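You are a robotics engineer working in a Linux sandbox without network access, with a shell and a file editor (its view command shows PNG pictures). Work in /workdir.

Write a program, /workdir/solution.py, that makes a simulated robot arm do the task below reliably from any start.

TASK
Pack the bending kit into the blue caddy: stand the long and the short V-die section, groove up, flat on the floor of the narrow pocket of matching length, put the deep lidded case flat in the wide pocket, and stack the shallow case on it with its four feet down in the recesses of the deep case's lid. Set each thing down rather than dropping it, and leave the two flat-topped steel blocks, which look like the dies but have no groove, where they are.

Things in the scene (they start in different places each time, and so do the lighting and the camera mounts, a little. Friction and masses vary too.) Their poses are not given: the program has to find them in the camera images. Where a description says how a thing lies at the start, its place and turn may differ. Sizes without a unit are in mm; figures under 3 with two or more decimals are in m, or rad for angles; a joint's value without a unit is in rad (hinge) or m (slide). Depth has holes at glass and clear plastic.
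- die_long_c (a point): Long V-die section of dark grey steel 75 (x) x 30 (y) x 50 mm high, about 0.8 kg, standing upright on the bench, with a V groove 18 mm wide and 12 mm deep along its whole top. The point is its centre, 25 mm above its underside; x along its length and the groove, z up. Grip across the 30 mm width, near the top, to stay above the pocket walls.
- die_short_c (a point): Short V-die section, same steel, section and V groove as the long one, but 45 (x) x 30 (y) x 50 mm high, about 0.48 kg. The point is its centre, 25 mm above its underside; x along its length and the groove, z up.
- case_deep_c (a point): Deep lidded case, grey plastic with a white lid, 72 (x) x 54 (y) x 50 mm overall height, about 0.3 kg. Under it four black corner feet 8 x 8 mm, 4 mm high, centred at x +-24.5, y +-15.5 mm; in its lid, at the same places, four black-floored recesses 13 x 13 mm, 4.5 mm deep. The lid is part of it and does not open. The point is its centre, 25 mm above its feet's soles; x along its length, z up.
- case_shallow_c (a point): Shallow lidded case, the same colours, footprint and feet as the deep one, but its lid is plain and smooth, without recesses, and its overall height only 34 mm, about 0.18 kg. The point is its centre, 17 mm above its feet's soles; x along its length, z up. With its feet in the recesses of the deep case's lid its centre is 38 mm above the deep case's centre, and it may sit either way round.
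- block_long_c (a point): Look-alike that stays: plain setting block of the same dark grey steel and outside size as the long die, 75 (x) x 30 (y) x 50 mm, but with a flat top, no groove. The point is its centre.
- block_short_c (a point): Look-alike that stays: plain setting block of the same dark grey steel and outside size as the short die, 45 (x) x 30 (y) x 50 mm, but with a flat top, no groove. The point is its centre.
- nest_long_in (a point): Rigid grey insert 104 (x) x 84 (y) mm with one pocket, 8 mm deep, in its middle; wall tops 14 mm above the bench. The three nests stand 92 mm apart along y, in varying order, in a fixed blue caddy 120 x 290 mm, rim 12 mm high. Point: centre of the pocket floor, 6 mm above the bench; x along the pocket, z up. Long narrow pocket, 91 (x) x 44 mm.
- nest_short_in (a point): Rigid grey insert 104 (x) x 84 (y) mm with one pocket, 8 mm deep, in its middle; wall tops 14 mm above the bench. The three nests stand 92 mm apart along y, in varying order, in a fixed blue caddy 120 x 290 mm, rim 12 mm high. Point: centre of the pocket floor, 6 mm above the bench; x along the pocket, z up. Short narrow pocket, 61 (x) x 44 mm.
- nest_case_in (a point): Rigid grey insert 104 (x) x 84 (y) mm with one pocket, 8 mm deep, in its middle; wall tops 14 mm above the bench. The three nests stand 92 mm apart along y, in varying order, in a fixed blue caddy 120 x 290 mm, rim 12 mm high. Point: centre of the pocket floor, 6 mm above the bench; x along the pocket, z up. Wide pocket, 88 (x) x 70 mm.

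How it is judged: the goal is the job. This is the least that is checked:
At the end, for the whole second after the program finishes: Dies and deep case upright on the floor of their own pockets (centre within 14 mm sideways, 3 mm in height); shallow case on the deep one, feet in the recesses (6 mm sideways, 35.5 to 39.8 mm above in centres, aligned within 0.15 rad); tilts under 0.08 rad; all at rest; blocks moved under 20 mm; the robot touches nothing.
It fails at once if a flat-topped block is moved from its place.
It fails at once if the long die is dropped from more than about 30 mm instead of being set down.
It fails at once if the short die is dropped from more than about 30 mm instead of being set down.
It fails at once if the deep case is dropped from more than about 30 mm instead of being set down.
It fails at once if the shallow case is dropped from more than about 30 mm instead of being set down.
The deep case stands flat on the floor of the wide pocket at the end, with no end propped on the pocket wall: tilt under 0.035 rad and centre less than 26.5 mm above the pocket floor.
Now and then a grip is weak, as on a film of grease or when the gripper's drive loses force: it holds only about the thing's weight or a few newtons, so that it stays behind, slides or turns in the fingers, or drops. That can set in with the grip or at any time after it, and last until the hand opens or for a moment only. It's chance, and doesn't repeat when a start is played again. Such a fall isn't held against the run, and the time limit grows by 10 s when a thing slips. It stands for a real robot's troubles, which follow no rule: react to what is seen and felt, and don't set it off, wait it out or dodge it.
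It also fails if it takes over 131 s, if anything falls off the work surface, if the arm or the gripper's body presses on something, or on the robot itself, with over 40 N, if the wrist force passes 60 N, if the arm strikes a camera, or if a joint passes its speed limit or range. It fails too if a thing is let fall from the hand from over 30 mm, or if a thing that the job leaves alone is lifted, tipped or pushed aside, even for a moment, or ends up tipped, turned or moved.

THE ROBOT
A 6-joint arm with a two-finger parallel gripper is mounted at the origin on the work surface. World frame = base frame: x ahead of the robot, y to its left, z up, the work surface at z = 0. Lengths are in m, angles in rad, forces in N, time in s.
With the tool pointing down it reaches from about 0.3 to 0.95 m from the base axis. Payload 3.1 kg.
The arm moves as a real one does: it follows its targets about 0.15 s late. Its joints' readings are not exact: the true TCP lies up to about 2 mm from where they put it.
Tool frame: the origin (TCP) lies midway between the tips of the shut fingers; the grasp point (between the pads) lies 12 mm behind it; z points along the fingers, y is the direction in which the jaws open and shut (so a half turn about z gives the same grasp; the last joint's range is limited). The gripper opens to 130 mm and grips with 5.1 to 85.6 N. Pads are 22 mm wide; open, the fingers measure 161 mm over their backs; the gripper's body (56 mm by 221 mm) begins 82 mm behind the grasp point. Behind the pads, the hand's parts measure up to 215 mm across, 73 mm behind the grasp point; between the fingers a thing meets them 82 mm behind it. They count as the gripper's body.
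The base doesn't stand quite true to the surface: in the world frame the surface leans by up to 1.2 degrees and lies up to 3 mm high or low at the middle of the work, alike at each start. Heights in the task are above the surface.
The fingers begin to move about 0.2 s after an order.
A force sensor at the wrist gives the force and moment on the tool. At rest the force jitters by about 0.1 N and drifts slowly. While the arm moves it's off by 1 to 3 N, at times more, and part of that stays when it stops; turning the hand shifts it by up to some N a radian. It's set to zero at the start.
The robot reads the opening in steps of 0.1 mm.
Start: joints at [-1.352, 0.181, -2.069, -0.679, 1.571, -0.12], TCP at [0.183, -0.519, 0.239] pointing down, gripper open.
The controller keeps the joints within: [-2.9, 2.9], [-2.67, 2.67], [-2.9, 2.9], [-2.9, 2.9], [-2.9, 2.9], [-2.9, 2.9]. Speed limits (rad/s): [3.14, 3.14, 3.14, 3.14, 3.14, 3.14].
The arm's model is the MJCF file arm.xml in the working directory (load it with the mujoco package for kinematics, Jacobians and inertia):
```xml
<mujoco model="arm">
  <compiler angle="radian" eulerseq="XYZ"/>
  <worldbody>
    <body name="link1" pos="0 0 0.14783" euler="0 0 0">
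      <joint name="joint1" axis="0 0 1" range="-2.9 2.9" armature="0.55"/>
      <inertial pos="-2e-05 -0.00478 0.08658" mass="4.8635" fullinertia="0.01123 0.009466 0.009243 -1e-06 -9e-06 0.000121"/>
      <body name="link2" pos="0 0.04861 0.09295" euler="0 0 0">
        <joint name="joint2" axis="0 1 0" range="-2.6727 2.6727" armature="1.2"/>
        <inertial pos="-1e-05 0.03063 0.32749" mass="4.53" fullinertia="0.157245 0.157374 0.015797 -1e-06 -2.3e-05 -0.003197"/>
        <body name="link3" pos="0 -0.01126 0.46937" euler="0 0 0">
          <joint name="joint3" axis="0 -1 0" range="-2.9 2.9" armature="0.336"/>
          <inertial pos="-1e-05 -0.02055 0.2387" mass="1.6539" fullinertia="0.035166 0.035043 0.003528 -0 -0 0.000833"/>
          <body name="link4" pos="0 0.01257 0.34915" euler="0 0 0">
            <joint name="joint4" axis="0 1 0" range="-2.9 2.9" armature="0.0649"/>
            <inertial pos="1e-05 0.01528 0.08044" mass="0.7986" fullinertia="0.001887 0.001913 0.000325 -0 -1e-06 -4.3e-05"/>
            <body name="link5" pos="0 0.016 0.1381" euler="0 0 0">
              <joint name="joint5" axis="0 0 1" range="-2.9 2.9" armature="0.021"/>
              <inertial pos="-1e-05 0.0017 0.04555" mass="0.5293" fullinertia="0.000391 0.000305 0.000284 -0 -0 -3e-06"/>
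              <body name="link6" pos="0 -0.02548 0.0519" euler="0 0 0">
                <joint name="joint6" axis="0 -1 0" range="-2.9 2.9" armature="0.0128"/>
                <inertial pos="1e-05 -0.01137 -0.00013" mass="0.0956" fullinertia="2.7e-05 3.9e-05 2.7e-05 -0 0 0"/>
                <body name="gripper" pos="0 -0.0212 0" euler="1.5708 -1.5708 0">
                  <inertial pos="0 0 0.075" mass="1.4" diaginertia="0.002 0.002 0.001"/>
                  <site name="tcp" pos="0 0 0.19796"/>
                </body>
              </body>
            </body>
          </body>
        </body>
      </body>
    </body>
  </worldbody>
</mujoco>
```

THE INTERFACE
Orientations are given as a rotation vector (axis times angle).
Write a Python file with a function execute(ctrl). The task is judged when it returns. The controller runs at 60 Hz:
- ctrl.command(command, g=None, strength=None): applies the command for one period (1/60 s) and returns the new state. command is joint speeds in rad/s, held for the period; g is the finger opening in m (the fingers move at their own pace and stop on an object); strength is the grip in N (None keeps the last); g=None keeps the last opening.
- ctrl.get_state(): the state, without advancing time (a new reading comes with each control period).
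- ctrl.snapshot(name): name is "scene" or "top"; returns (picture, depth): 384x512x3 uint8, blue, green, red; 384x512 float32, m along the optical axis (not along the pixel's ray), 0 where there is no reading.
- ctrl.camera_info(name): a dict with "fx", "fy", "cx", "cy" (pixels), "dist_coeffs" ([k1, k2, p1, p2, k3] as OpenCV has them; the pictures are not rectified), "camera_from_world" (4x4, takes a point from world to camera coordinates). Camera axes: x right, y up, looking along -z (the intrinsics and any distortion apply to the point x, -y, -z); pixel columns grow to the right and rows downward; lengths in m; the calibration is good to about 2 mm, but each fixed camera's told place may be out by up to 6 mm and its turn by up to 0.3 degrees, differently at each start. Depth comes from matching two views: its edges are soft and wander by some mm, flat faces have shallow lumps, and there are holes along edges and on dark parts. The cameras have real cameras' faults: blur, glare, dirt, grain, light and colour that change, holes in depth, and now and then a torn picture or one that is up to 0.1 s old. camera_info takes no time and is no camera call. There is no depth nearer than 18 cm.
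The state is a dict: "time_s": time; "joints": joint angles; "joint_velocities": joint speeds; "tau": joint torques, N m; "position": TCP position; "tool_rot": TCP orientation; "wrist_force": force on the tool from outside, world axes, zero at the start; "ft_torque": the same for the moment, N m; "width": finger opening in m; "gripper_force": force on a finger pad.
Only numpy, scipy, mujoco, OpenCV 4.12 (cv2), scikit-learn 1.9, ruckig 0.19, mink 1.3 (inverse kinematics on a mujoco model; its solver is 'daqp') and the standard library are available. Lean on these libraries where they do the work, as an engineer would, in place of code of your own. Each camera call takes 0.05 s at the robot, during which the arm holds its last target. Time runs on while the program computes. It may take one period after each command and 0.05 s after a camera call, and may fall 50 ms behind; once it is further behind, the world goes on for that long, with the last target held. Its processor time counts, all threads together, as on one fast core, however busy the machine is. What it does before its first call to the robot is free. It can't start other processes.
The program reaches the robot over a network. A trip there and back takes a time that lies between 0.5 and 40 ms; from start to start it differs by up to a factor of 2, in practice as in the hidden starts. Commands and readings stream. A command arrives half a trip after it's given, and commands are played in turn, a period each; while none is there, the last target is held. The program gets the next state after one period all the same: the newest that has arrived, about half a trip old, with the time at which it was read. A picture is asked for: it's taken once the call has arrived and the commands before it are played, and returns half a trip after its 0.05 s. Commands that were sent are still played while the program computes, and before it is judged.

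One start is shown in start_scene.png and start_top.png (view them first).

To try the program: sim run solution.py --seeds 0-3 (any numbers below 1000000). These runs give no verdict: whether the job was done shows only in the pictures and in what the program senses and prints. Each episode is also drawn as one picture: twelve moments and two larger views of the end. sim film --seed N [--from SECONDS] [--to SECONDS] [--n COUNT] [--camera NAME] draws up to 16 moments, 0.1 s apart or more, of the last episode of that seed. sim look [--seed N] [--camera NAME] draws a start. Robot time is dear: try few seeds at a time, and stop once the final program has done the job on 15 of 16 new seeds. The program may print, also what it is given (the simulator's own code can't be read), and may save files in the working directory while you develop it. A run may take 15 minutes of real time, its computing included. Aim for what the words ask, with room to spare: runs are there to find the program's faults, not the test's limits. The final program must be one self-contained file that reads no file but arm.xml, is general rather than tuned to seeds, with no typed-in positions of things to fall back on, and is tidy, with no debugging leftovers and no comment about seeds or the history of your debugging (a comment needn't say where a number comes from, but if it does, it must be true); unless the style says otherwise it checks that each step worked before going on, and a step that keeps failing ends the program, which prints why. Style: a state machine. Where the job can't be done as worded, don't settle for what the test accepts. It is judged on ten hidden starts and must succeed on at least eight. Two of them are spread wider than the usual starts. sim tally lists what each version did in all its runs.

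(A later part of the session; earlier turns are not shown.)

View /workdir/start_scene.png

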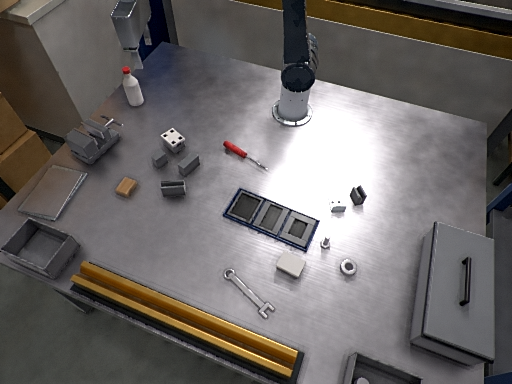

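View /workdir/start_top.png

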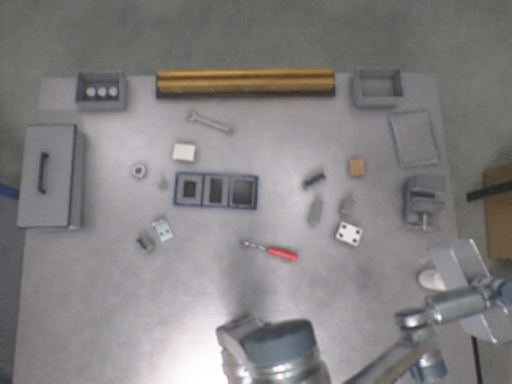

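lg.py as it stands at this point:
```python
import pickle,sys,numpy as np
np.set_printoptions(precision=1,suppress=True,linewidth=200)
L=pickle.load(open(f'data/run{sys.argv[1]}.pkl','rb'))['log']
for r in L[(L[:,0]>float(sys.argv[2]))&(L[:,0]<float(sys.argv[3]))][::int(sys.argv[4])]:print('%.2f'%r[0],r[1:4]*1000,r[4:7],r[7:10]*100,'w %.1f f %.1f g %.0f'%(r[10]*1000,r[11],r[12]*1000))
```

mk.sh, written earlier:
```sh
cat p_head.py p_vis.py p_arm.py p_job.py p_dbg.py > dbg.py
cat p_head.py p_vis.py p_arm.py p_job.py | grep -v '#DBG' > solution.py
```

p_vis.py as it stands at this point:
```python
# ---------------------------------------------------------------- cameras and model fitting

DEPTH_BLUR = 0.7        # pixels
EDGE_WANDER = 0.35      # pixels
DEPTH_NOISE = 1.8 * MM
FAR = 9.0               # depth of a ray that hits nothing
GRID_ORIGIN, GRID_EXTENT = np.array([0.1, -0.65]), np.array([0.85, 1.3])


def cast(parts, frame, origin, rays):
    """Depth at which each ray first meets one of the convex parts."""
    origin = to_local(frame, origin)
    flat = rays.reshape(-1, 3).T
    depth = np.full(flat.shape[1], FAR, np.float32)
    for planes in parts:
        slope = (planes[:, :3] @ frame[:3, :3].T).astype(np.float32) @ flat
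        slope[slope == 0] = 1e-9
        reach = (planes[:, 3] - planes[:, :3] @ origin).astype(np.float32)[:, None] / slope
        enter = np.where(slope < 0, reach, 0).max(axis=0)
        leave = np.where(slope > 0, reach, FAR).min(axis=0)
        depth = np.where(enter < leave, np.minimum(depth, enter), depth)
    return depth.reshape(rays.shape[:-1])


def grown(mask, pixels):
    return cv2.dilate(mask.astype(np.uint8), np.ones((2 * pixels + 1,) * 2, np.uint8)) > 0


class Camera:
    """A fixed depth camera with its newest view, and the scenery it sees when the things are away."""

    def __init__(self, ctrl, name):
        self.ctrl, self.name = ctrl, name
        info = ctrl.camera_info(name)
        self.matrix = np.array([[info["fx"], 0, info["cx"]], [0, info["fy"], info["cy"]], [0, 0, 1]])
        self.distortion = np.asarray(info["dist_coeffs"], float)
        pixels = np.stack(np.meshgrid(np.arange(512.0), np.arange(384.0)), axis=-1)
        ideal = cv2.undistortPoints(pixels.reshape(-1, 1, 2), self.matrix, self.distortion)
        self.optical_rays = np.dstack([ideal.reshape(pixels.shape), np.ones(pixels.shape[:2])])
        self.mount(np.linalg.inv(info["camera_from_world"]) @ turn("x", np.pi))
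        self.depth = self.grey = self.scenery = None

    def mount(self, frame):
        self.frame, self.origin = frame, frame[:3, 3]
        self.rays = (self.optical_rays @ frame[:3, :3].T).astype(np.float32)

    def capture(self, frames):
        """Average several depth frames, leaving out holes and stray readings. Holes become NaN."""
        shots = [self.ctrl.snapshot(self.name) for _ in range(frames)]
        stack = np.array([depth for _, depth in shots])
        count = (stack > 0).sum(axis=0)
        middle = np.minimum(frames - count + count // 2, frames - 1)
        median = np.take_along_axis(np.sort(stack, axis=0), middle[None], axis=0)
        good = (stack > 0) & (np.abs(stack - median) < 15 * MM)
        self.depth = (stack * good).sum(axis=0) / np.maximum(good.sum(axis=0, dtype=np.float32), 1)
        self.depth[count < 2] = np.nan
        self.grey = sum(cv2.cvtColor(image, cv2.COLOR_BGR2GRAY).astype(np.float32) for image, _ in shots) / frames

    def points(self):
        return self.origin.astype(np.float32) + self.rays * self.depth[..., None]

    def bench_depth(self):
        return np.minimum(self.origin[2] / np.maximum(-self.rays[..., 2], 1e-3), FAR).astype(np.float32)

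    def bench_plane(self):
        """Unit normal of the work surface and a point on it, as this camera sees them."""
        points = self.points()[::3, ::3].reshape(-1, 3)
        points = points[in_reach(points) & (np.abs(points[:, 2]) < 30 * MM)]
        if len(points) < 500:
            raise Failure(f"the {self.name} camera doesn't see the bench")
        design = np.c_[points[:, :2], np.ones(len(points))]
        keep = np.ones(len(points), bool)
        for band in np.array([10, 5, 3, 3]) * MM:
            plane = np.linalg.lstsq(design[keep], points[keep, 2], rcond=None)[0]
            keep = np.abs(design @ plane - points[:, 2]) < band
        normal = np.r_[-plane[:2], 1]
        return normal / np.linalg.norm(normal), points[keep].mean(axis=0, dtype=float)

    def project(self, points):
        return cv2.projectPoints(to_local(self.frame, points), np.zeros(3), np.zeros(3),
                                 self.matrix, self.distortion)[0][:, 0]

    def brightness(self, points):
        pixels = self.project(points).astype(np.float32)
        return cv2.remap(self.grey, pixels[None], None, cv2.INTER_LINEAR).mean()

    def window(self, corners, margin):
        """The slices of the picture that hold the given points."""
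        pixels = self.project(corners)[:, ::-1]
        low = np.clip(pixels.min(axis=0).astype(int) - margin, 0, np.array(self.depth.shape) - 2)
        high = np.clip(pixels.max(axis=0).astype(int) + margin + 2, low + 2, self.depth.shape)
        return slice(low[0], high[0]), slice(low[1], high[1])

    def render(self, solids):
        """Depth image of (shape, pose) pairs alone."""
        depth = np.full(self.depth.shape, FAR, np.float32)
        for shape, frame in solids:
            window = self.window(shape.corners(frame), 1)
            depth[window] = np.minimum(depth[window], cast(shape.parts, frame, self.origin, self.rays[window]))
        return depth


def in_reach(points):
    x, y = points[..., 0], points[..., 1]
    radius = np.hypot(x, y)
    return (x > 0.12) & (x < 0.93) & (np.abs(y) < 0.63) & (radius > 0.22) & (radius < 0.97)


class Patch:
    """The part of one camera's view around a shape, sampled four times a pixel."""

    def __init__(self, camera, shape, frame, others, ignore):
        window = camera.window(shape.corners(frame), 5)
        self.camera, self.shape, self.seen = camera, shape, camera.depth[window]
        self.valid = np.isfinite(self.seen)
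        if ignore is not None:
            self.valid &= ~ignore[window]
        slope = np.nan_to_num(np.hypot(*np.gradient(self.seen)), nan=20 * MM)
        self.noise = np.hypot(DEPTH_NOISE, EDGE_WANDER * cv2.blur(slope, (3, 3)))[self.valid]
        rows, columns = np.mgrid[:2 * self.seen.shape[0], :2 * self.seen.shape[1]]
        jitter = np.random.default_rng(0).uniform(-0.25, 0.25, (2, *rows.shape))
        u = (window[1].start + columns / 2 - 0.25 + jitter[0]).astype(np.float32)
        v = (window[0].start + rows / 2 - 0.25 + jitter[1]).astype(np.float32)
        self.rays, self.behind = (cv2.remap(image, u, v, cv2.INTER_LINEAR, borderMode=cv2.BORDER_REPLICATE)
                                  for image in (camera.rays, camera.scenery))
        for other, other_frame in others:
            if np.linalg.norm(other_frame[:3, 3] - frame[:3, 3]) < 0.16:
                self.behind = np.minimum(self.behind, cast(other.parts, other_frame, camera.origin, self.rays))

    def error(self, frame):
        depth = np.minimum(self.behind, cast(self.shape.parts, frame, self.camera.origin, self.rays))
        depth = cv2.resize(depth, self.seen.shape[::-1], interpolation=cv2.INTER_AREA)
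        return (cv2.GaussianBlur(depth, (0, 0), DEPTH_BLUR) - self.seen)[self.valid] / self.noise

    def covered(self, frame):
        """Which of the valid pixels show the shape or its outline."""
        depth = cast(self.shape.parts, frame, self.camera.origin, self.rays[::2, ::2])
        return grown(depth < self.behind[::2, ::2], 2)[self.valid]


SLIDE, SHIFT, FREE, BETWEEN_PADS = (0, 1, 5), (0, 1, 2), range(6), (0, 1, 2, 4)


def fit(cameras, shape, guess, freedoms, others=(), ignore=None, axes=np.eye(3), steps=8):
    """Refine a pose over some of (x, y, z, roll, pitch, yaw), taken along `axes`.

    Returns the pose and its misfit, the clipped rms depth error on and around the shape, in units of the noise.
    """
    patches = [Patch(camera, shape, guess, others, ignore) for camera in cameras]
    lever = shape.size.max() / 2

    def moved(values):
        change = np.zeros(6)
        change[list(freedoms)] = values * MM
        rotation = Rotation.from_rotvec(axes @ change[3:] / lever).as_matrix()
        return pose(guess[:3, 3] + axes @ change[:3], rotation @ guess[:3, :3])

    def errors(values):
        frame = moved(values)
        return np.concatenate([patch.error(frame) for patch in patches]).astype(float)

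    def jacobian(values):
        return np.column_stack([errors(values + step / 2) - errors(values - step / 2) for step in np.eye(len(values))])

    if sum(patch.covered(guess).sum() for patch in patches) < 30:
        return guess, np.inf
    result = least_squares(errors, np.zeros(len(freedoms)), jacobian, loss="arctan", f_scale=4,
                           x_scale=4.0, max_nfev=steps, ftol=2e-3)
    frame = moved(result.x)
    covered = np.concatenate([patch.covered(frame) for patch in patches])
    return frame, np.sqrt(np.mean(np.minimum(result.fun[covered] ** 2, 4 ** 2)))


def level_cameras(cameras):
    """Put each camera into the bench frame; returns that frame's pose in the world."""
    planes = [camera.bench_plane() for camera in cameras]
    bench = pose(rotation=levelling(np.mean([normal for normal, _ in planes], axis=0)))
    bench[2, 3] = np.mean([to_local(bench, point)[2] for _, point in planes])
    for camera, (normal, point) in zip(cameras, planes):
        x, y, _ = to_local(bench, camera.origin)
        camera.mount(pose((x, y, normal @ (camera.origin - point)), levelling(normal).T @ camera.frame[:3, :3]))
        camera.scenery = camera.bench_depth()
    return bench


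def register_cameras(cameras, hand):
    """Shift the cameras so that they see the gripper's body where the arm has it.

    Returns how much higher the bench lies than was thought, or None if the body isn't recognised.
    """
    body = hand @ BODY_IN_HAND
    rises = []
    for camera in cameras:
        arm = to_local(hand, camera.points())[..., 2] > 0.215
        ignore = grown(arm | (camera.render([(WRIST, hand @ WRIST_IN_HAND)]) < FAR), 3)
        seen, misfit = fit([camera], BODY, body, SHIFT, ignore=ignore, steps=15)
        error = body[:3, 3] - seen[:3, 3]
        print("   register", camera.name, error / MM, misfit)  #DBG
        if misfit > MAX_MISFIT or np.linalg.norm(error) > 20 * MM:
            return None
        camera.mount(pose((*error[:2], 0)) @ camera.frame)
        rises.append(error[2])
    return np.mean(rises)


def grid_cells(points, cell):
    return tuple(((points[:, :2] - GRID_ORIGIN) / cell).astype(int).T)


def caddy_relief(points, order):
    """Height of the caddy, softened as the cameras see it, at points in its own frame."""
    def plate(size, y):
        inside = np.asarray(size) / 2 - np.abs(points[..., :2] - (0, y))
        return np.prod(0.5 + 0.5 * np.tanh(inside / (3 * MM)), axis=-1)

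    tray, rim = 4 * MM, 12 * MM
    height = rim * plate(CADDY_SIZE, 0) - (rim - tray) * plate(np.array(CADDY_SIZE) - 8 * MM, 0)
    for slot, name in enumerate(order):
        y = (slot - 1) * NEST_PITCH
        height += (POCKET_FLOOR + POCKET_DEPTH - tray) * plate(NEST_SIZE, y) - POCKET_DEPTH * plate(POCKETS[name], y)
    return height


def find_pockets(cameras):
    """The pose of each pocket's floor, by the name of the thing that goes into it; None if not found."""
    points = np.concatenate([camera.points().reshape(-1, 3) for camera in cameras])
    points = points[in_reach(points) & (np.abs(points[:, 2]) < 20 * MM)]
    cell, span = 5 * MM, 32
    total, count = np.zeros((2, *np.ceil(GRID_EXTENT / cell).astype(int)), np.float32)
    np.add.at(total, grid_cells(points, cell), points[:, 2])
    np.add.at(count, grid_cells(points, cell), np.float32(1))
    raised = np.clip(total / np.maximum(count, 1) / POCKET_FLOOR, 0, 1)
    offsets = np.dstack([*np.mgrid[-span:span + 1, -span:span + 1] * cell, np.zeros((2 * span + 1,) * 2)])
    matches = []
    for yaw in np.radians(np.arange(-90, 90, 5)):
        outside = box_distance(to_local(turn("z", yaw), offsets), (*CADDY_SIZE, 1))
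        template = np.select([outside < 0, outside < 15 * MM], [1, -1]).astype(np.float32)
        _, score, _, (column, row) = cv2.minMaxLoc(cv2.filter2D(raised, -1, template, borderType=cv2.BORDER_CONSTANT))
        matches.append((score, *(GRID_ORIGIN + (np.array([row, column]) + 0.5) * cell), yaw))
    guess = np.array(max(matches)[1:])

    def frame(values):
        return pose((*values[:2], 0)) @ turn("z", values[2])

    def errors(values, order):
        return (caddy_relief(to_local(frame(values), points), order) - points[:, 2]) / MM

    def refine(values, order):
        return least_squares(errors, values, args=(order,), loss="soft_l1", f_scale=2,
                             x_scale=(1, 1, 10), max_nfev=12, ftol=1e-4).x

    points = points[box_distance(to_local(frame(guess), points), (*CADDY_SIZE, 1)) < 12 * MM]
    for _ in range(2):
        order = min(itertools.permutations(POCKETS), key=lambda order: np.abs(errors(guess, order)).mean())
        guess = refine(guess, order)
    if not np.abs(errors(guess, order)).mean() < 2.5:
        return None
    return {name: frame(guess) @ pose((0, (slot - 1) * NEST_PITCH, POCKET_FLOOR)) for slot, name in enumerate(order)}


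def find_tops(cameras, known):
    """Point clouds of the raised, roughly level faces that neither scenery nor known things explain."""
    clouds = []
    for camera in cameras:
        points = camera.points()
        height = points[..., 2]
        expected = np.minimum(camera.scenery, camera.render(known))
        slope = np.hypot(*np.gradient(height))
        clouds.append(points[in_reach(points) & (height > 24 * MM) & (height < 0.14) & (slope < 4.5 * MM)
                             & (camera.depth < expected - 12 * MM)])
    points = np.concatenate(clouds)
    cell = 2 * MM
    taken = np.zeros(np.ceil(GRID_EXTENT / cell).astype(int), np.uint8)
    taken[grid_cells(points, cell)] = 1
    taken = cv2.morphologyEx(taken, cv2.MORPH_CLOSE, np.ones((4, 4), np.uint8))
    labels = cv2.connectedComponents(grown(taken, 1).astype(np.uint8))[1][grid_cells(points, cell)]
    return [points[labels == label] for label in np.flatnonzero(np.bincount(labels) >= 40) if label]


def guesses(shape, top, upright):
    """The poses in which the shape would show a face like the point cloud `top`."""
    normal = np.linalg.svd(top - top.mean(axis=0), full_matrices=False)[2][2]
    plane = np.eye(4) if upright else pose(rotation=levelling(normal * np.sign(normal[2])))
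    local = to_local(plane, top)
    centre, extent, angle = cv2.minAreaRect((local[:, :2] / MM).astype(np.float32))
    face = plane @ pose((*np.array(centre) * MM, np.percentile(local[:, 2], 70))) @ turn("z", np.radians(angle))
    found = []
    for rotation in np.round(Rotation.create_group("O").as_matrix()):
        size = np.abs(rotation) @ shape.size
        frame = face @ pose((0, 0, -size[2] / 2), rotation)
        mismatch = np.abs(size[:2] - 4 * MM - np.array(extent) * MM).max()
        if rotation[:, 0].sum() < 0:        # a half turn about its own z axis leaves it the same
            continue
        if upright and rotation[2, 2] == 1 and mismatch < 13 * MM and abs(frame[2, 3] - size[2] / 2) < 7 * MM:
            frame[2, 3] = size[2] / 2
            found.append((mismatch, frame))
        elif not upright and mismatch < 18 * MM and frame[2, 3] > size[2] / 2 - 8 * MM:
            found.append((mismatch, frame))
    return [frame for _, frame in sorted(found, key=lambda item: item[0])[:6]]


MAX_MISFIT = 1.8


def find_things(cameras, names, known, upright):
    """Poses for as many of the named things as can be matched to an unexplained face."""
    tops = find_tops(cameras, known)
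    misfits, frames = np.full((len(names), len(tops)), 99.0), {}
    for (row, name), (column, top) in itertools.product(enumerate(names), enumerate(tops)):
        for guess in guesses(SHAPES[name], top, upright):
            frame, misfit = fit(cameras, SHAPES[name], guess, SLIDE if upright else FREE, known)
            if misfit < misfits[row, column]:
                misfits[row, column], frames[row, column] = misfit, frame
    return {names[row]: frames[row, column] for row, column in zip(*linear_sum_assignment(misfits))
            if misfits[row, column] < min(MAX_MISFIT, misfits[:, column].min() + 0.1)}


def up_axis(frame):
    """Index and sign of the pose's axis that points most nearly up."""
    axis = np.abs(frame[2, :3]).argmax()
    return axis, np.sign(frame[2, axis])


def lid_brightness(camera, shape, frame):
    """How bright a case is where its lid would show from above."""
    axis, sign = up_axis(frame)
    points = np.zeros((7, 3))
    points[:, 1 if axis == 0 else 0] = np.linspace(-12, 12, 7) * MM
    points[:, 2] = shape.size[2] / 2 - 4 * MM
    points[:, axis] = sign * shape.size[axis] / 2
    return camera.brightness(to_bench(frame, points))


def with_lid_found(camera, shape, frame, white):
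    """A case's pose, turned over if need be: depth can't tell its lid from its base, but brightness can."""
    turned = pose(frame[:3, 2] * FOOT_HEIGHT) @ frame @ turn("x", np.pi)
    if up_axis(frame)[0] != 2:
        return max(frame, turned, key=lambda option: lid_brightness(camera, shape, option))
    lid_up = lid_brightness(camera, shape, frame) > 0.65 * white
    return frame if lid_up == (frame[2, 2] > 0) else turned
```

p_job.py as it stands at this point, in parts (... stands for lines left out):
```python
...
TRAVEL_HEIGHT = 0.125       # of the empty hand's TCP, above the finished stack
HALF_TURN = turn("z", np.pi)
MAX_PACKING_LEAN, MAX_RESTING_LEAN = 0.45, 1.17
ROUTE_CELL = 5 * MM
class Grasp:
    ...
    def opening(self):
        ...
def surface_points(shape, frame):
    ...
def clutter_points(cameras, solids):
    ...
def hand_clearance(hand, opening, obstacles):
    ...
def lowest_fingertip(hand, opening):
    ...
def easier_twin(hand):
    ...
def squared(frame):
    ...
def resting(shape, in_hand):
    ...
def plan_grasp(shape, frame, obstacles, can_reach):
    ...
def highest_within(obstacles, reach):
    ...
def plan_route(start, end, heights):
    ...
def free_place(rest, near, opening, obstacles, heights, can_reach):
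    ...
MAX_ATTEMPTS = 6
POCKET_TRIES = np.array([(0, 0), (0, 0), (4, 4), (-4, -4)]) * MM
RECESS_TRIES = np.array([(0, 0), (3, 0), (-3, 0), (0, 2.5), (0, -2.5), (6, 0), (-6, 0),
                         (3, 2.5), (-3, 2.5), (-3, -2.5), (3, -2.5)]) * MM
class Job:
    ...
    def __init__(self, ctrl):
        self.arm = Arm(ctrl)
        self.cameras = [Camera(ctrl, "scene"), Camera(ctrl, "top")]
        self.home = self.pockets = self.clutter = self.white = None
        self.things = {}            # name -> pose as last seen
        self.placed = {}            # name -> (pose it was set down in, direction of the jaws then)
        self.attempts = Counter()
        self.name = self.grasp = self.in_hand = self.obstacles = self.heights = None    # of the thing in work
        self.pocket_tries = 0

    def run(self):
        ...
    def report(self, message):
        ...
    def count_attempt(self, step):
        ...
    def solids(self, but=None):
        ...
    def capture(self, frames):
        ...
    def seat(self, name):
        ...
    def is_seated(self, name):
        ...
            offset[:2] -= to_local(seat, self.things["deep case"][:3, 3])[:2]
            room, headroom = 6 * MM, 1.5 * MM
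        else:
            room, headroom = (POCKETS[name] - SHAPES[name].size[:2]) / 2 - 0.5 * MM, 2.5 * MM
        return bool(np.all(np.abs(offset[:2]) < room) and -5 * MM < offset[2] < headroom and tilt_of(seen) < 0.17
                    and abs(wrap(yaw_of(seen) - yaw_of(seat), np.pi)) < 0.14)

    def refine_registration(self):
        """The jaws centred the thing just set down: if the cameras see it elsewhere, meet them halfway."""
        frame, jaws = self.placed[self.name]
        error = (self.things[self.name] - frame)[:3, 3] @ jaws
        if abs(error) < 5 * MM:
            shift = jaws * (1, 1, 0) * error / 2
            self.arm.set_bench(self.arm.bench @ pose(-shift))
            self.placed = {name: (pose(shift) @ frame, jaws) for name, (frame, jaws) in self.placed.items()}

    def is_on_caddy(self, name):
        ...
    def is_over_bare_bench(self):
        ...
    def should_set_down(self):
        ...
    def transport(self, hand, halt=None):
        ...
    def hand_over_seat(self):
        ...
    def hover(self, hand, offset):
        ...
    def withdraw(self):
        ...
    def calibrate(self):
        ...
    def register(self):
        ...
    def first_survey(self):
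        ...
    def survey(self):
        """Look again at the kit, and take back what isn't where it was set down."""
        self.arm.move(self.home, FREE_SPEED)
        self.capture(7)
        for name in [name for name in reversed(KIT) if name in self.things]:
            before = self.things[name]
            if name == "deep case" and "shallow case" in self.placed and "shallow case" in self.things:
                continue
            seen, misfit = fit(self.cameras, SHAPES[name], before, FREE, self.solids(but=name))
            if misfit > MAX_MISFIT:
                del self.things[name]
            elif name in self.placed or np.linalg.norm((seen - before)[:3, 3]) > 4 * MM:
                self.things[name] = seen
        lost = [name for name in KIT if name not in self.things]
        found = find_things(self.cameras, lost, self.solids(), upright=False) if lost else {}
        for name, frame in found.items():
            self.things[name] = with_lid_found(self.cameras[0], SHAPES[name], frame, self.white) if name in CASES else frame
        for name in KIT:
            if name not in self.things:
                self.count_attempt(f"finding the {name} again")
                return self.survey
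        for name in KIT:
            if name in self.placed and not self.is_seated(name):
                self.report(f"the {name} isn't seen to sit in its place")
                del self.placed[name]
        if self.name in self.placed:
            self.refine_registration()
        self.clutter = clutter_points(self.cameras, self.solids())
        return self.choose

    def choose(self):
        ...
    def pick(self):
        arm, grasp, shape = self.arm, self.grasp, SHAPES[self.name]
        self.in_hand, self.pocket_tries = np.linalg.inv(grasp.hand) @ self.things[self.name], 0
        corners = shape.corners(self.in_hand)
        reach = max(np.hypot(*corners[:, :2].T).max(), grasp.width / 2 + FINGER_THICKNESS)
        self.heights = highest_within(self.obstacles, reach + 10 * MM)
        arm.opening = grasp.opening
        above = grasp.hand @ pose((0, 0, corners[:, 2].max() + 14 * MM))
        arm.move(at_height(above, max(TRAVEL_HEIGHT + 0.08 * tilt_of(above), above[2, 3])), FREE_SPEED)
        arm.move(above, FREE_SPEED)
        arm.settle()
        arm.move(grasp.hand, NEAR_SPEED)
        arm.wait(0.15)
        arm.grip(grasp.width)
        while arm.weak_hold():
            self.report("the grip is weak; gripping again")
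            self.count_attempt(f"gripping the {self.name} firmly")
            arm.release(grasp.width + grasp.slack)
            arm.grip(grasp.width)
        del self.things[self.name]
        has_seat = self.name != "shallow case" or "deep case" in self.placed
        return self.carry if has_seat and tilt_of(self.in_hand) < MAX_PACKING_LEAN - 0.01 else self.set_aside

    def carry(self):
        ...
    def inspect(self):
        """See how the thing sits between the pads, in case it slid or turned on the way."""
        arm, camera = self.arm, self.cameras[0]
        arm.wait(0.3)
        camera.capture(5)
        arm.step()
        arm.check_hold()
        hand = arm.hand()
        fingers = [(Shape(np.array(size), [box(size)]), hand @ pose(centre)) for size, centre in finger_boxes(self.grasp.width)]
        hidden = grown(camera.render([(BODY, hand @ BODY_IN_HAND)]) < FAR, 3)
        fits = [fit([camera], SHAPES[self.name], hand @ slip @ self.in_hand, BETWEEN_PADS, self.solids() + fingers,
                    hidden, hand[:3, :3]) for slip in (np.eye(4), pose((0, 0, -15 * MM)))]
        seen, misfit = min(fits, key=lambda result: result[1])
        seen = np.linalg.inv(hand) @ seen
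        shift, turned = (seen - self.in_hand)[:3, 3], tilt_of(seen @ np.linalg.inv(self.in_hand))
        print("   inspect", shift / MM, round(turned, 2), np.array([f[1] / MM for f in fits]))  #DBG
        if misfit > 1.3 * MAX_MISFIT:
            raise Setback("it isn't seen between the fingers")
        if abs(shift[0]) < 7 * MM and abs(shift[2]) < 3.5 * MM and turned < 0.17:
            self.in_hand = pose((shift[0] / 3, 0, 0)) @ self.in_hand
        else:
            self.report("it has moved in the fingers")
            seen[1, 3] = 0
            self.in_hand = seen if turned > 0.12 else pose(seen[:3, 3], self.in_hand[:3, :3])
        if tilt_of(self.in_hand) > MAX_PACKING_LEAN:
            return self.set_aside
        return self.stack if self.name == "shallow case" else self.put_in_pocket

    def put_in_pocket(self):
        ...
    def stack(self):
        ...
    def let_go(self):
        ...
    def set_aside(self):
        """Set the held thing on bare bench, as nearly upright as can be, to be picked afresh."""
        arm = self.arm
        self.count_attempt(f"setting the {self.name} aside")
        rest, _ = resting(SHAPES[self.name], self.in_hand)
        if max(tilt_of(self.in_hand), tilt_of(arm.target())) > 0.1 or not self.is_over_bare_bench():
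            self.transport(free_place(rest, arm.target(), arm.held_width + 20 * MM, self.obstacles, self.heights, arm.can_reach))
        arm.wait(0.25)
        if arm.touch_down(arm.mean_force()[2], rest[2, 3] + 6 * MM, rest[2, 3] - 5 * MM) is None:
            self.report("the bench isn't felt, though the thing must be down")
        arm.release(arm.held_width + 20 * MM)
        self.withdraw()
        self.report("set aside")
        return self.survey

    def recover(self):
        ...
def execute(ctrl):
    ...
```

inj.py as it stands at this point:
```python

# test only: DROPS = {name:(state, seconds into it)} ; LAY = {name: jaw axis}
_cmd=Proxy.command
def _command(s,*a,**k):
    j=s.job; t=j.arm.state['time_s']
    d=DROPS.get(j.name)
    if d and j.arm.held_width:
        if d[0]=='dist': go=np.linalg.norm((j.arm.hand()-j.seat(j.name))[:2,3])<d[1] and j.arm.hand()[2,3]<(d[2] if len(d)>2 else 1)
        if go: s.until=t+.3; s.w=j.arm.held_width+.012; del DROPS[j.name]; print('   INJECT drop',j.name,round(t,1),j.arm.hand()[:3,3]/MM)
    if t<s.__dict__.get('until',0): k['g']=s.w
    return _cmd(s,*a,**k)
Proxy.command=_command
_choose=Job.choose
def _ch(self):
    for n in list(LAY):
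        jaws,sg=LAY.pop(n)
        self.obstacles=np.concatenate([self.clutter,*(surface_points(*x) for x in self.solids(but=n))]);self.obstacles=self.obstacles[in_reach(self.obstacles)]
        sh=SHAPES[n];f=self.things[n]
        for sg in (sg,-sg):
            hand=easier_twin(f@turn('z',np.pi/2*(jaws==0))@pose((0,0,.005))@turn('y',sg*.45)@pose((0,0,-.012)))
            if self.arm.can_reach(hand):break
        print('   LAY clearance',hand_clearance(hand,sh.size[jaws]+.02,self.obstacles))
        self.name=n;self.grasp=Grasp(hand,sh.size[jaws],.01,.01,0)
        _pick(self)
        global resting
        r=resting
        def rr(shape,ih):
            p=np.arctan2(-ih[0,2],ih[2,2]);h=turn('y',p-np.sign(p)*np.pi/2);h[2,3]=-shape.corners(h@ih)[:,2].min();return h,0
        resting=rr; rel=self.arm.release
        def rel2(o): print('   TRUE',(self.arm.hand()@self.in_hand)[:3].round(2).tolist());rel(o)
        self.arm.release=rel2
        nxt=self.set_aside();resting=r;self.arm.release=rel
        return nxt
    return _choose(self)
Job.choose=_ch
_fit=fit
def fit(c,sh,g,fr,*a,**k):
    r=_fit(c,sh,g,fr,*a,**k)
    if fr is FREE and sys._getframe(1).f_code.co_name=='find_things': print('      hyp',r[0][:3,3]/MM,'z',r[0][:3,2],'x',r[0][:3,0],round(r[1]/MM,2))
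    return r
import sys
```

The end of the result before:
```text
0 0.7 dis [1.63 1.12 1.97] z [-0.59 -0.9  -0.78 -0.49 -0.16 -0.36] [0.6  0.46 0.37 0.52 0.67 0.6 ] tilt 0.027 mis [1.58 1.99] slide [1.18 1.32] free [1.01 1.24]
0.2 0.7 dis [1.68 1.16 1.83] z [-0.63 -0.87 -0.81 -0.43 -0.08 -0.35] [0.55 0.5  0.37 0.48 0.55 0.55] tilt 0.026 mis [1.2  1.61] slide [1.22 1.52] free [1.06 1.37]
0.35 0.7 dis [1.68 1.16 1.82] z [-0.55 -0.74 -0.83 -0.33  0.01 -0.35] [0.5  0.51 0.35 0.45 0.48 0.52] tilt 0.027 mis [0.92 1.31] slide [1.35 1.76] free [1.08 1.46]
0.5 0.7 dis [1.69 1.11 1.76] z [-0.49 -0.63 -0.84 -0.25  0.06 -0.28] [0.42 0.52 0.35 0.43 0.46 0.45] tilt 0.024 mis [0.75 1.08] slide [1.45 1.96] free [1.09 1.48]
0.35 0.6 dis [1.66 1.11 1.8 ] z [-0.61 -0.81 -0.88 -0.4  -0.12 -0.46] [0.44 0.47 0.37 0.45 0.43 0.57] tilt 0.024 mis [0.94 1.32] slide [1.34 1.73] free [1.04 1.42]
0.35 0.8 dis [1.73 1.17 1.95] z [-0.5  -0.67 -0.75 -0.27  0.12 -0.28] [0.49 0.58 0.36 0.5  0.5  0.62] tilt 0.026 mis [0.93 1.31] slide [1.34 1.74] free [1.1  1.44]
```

```bash
cd /workdir; python - <<'E'
s=open('p_vis.py').read()
s=s.replace("EDGE_WANDER = 0.35 ","EDGE_WANDER = 0.5  ").replace("MAX_MISFIT = 1.8","MAX_MISFIT = 1.5").replace("misfit > MAX_MISFIT or","misfit > 1.5 * MAX_MISFIT or")
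s=s.replace('''def find_things(cameras, names, known, upright):
    """Poses for as many of the named things as can be matched to an unexplained face."""
''','''def find_things(cameras, names, known, upright, laid_towards=None):
    """Poses for as many of the named things as can be matched to an unexplained face.

    A groove that lies sideways hardly shows, so a thing that the hand laid on its side is taken to
    point as it was laid: `laid_towards` has the direction of its z axis by name.
    """
''')
s=s.replace('''            if misfit < misfits[row, column]:''','''            misfit += 0.04 * max(0, -1 - SHAPES[name].corners(frame)[:, 2].min() / MM)      # sunk into the bench
            if name in (laid_towards or {}) and frame[:3, 2] @ laid_towards[name] > 0.8:
                misfit -= 0.15
            if misfit < misfits[row, column]:''')
open('p_vis.py','w').write(s)
s=open('p_job.py').read()
a=s.index('        for name in [name for name in reversed(KIT)');b=s.index('        for name in KIT:\n            if name not in self.things:')
s=s[:a]+'''        if self.find_missing():
            for name in KIT:
                self.follow(name)
            self.find_missing()
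'''+s[b:]
s=s.replace('''    def refine_registration''','''    def find_missing(self):
        """Search for the things of the kit whose poses aren't known; returns whether all now are."""
        missing = [name for name in KIT if name not in self.things]
        if missing:
            for name, frame in find_things(self.cameras, missing, self.solids(), False, self.laid_towards).items():
                self.things[name] = with_lid_found(self.cameras[0], SHAPES[name], frame, self.white) if name in CASES else frame
        return all(name in self.things for name in KIT)

    def follow(self, name):
        """Check a thing's pose against the newest view, and forget it if the thing has gone."""
        before = self.things[name]
        for _, other in self.solids(but=name):
            if np.linalg.norm((other - before)[:2, 3]) < 35 * MM and other[2, 3] > before[2, 3] + 20 * MM:
                return      # hidden under another
        seen, misfit = fit(self.cameras, SHAPES[name], before, FREE, self.solids(but=name))
        if misfit > MAX_MISFIT:
            del self.things[name]
        elif name in self.placed or np.linalg.norm((seen - before)[:3, 3]) > 4 * MM:
            self.things[name] = seen

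    def refine_registration''')
s=s.replace('''        self.attempts = Counter()
''','''        self.laid_towards = {}      # name -> direction of its z axis, if the hand laid it on its side
        self.attempts = Counter()
''')
s=s.replace('''        del self.things[self.name]
        has_seat''','''        del self.things[self.name]
        self.laid_towards.pop(self.name, None)
        has_seat''')
s=s.replace('''        rest, _ = resting(SHAPES[self.name], self.in_hand)''','''        rest, uprightness = resting(SHAPES[self.name], self.in_hand)''')
s=s.replace('''        arm.release(arm.held_width + 20 * MM)
''','''        if uprightness == 0:
            self.laid_towards[self.name] = (arm.hand() @ self.in_hand)[:3, 2]
        arm.release(arm.held_width + 20 * MM)
''')
s=s.replace("f[1] / MM for f in fits","f[1] for f in fits")
open('p_job.py','w').write(s)
s=open('inj.py').read()
s=s.replace("round(r[1]/MM,2)","round(r[1],2)")
open('inj.py','w').write(s)
E
sh mk.sh; cat > mkinj.sh <<'E'
(cat dbg.py; echo "DROPS=$2; LAY=$3"; cat inj.py; echo "$4") > $1.py
E
sh mkinj.sh ic "{}" "{'long die':(0,1)}" "Job.carry=lambda s:None"; sim run ic.py --seeds 6 | tee out.txt; k=$(grep -o 'log [0-9]*' out.txt | cut -c5-); python lg.py $k 15 19 4
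```

```text
seed 6: stopped at 18.31 s: the force at the wrist passed 60 N (18.31 s, 0.42 s of it while the program computed)
  peaks (forces smoothed over 0.04 s; joint_speed as a share of its limit): {'wrist_N': 61.49, 'joint_speed': 0.63}
  printed:
       register scene [-2.65  1.46  0.21] 1.3915256844829005
       register top [ 0.5  -0.64 -1.39] 1.7045292397706389
       LAY clearance 0.05245216526751088
       TRUE [[0.74, -0.0, -0.68, 0.32], [-0.68, 0.0, -0.74, -0.3], [0.0, 1.0, -0.0, 0.01]]
    log 333821 weak at []
seed 6 drawn, picture: /workdir/pics/film_24_6.png
1 run
15.01 [ 324.3 -295.3  114.9] [ 0.4 -1.  -6.8] [-189.   179.    -3.9] w 74.8 f 60.0 g 0
15.07 [ 324.1 -295.7  111.1] [ 0.6 -1.1 -6.6] [-189.   178.6   -4.5] w 74.8 f 60.0 g 0
15.14 [ 323.9 -296.1  107.3] [ 0.9 -0.5 -6.6] [-188.2  179.1   -4. ] w 74.8 f 60.0 g 0
15.21 [ 323.8 -296.4  103.4] [ 0.8 -0.9 -7. ] [-188.8  177.9   -4. ] w 74.8 f 60.0 g 0
15.28 [ 323.8 -296.6   99.4] [ 0.5 -0.8 -7.1] [-188.   178.6   -4.4] w 74.8 f 60.0 g 0
15.34 [ 323.8 -296.6   95.5] [ 0.6 -1.1 -6.6] [-188.6  178.3   -4.8] w 74.8 f 60.0 g 0
15.41 [ 323.8 -296.7   91.5] [ 0.9 -0.3 -6.8] [-189.2  178.5   -4.3] w 74.8 f 60.0 g 0
15.47 [ 323.9 -296.8   87.5] [-0.  -0.8 -7.1] [-188.4  179.4   -4.8] w 74.8 f 60.0 g 0
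15.54 [ 323.9 -296.8   83.5] [ 0.2 -0.8 -7. ] [-189.5  178.5   -3.5] w 74.8 f 60.0 g 0
15.61 [ 323.9 -296.8   79.5] [ 0.7 -0.8 -7.2] [-188.1  178.7   -3.9] w 74.8 f 60.0 g 0
15.68 [ 323.9 -296.9   75.5] [ 0.9 -0.8 -6.8] [-188.9  178.9   -4.1] w 74.8 f 60.0 g 0
15.74 [ 323.9 -296.9   71.5] [ 0.7 -0.6 -6.7] [-188.8  177.9   -4.2] w 74.8 f 60.0 g 0
15.81 [ 324.  -296.8   67.4] [ 0.7 -1.3 -6.9] [-189.7  179.4   -5. ] w 74.8 f 60.0 g 0
15.88 [ 324.2 -296.7   63.4] [ 0.5 -1.2 -7.3] [-189.2  178.5   -3.9] w 74.8 f 60.0 g 0
15.94 [ 324.4 -296.5   59.4] [-0.1 -1.  -6.8] [-188.4  178.    -3.8] w 74.8 f 60.0 g 0
16.01 [ 324.5 -296.4   55.4] [ 0.4 -1.1 -6.6] [-189.2  178.2   -3.9] w 74.8 f 60.0 g 0
16.07 [ 324.7 -296.3   51.4] [ 0.  -0.5 -6.4] [-188.5  177.3   -3.6] w 74.8 f 60.0 g 0
16.14 [ 324.8 -296.3   47.4] [ 0.2 -0.9 -6.6] [-188.7  178.9   -3.8] w 74.8 f 60.0 g 0
16.21 [ 324.8 -296.2   43.4] [ 0.6 -1.3 -6.6] [-189.9  178.6   -4.7] w 74.8 f 60.0 g 0
16.27 [ 324.9 -296.2   39.4] [ 0.8 -1.2 -7.3] [-188.6  178.6   -4.8] w 74.8 f 60.0 g 0
16.34 [ 324.9 -296.3   35.4] [ 0.4 -1.1 -7.3] [-188.6  177.3   -2.8] w 74.8 f 60.0 g 0
16.41 [ 324.9 -296.3   31.4] [ 0.8 -0.7 -7.1] [-189.2  178.5   -3.7] w 74.8 f 60.0 g 0
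16.48 [ 324.9 -296.3   27.5] [ 0.8 -0.9 -7.1] [-191.6  180.9   -5.7] w 74.8 f 60.0 g 0
16.54 [ 324.9 -296.2   24.1] [ 0.6 -1.  -7.5] [-194.1  182.4   -4.2] w 74.8 f 60.0 g 0
16.61 [ 324.9 -296.2   21.8] [ 0.5 -1.2 -7.7] [-193.2  181.8   -3.5] w 74.8 f 60.0 g 0
16.68 [ 324.9 -296.3   20.3] [ 0.7 -0.6 -7.1] [-191.2  179.4   -2.9] w 74.8 f 60.0 g 0
16.74 [ 325.  -296.4   19.2] [ 0.7 -1.1 -6.9] [-190.   178.7   -5.3] w 74.8 f 60.0 g 0
16.81 [ 325.  -296.5   18.3] [ 0.6 -0.8 -7.2] [-189.3  179.7   -4.6] w 74.8 f 60.0 g 0
16.88 [ 325.  -296.5   17.4] [ 0.6 -0.5 -6.8] [-189.4  178.    -4.7] w 74.8 f 60.0 g 0
16.94 [ 325.  -296.5   16.7] [ 0.5 -0.9 -6.8] [-189.7  177.5   -4.3] w 74.8 f 60.0 g 0
17.01 [ 325.  -296.5   15.9] [ 0.4 -1.2 -7. ] [-188.8  178.4   -4.6] w 74.8 f 60.0 g 0
17.07 [ 325.  -296.5   15.2] [ 0.3 -0.8 -6.6] [-189.5  179.    -3.7] w 74.8 f 60.0 g 0
17.14 [ 325.  -296.4   14.6] [ 0.6 -0.7 -6.9] [-188.5  178.    -4.1] w 74.8 f 60.0 g 0
17.21 [ 325.  -296.4   13.9] [ 0.2 -0.7 -6.8] [-189.5  178.1   -4.4] w 74.8 f 60.0 g 0
17.27 [ 324.9 -296.5   13.2] [ 0.5 -0.5 -6.8] [-188.5  177.6   -4.2] w 74.8 f 60.0 g 0
17.34 [ 324.9 -296.5   12.6] [ 0.3 -0.6 -7.1] [-189.7  179.1   -4.1] w 74.8 f 60.0 g 0
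17.41 [ 324.8 -296.6   11.9] [ 0.6 -0.4 -7.2] [-188.4  178.3   -4.6] w 74.8 f 60.0 g 0
17.48 [ 324.7 -296.7   11.3] [ 0.6 -0.5 -7.2] [-190.3  178.9   -3.9] w 74.8 f 60.0 g 0
17.54 [ 324.7 -296.8   10.6] [ 0.6 -0.8 -7. ] [-189.4  177.9   -3.7] w 74.8 f 60.0 g 0
17.61 [ 324.7 -296.8   10. ] [-1.1 -0.1 -3.6] [-145.5  130.2   28.3] w 74.7 f 62.3 g 0
17.68 [ 324.7 -296.9    9.9] [-2.4  1.5  3.7] [-31.4  39.8  72.9] w 74.7 f 66.6 g 0
17.74 [ 324.8 -296.9    9.9] [-3.   1.6  4.7] [-26.1  35.2  84.4] w 74.7 f 67.3 g 0
17.81 [ 324.8 -296.9    9.9] [-3.   2.   4.9] [-20.9  23.2  85.7] w 74.7 f 67.9 g 0
17.88 [ 324.8 -296.9    9.9] [-3.   2.4  5.4] [-16.6  16.3  88.6] w 74.7 f 68.4 g 75
17.94 [ 324.9 -296.9    9.8] [-3.7  2.4  6.7] [ 2.8 -1.1 96.4] w 74.7 f 69.4 g 78
18.01 [ 324.9 -296.9    9.8] [-3.7  2.6  7.4] [ 8.9 -9.1 99.9] w 74.7 f 69.7 g 82
18.07 [ 324.9 -296.9    9.8] [-3.6  2.6  7.6] [  9.  -10.  100.7] w 74.7 f 69.7 g 86
18.14 [ 324.4 -296.4    9.8] [-10.7   7.5  18.7] [ 213.1 -100.8  260.3] w 76.7 f 9.3 g 90
18.21 [ 323.3 -295.4    9.6] [-17.2  14.2  30.9] [ 410.7 -235.8  436.2] w 80.0 f 15.2 g 94
18.27 [ 322.2 -294.2    9.4] [-33.8  17.1  48.9] [ 635.4 -368.1  661.6] w 83.6 f 24.3 g 95
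```

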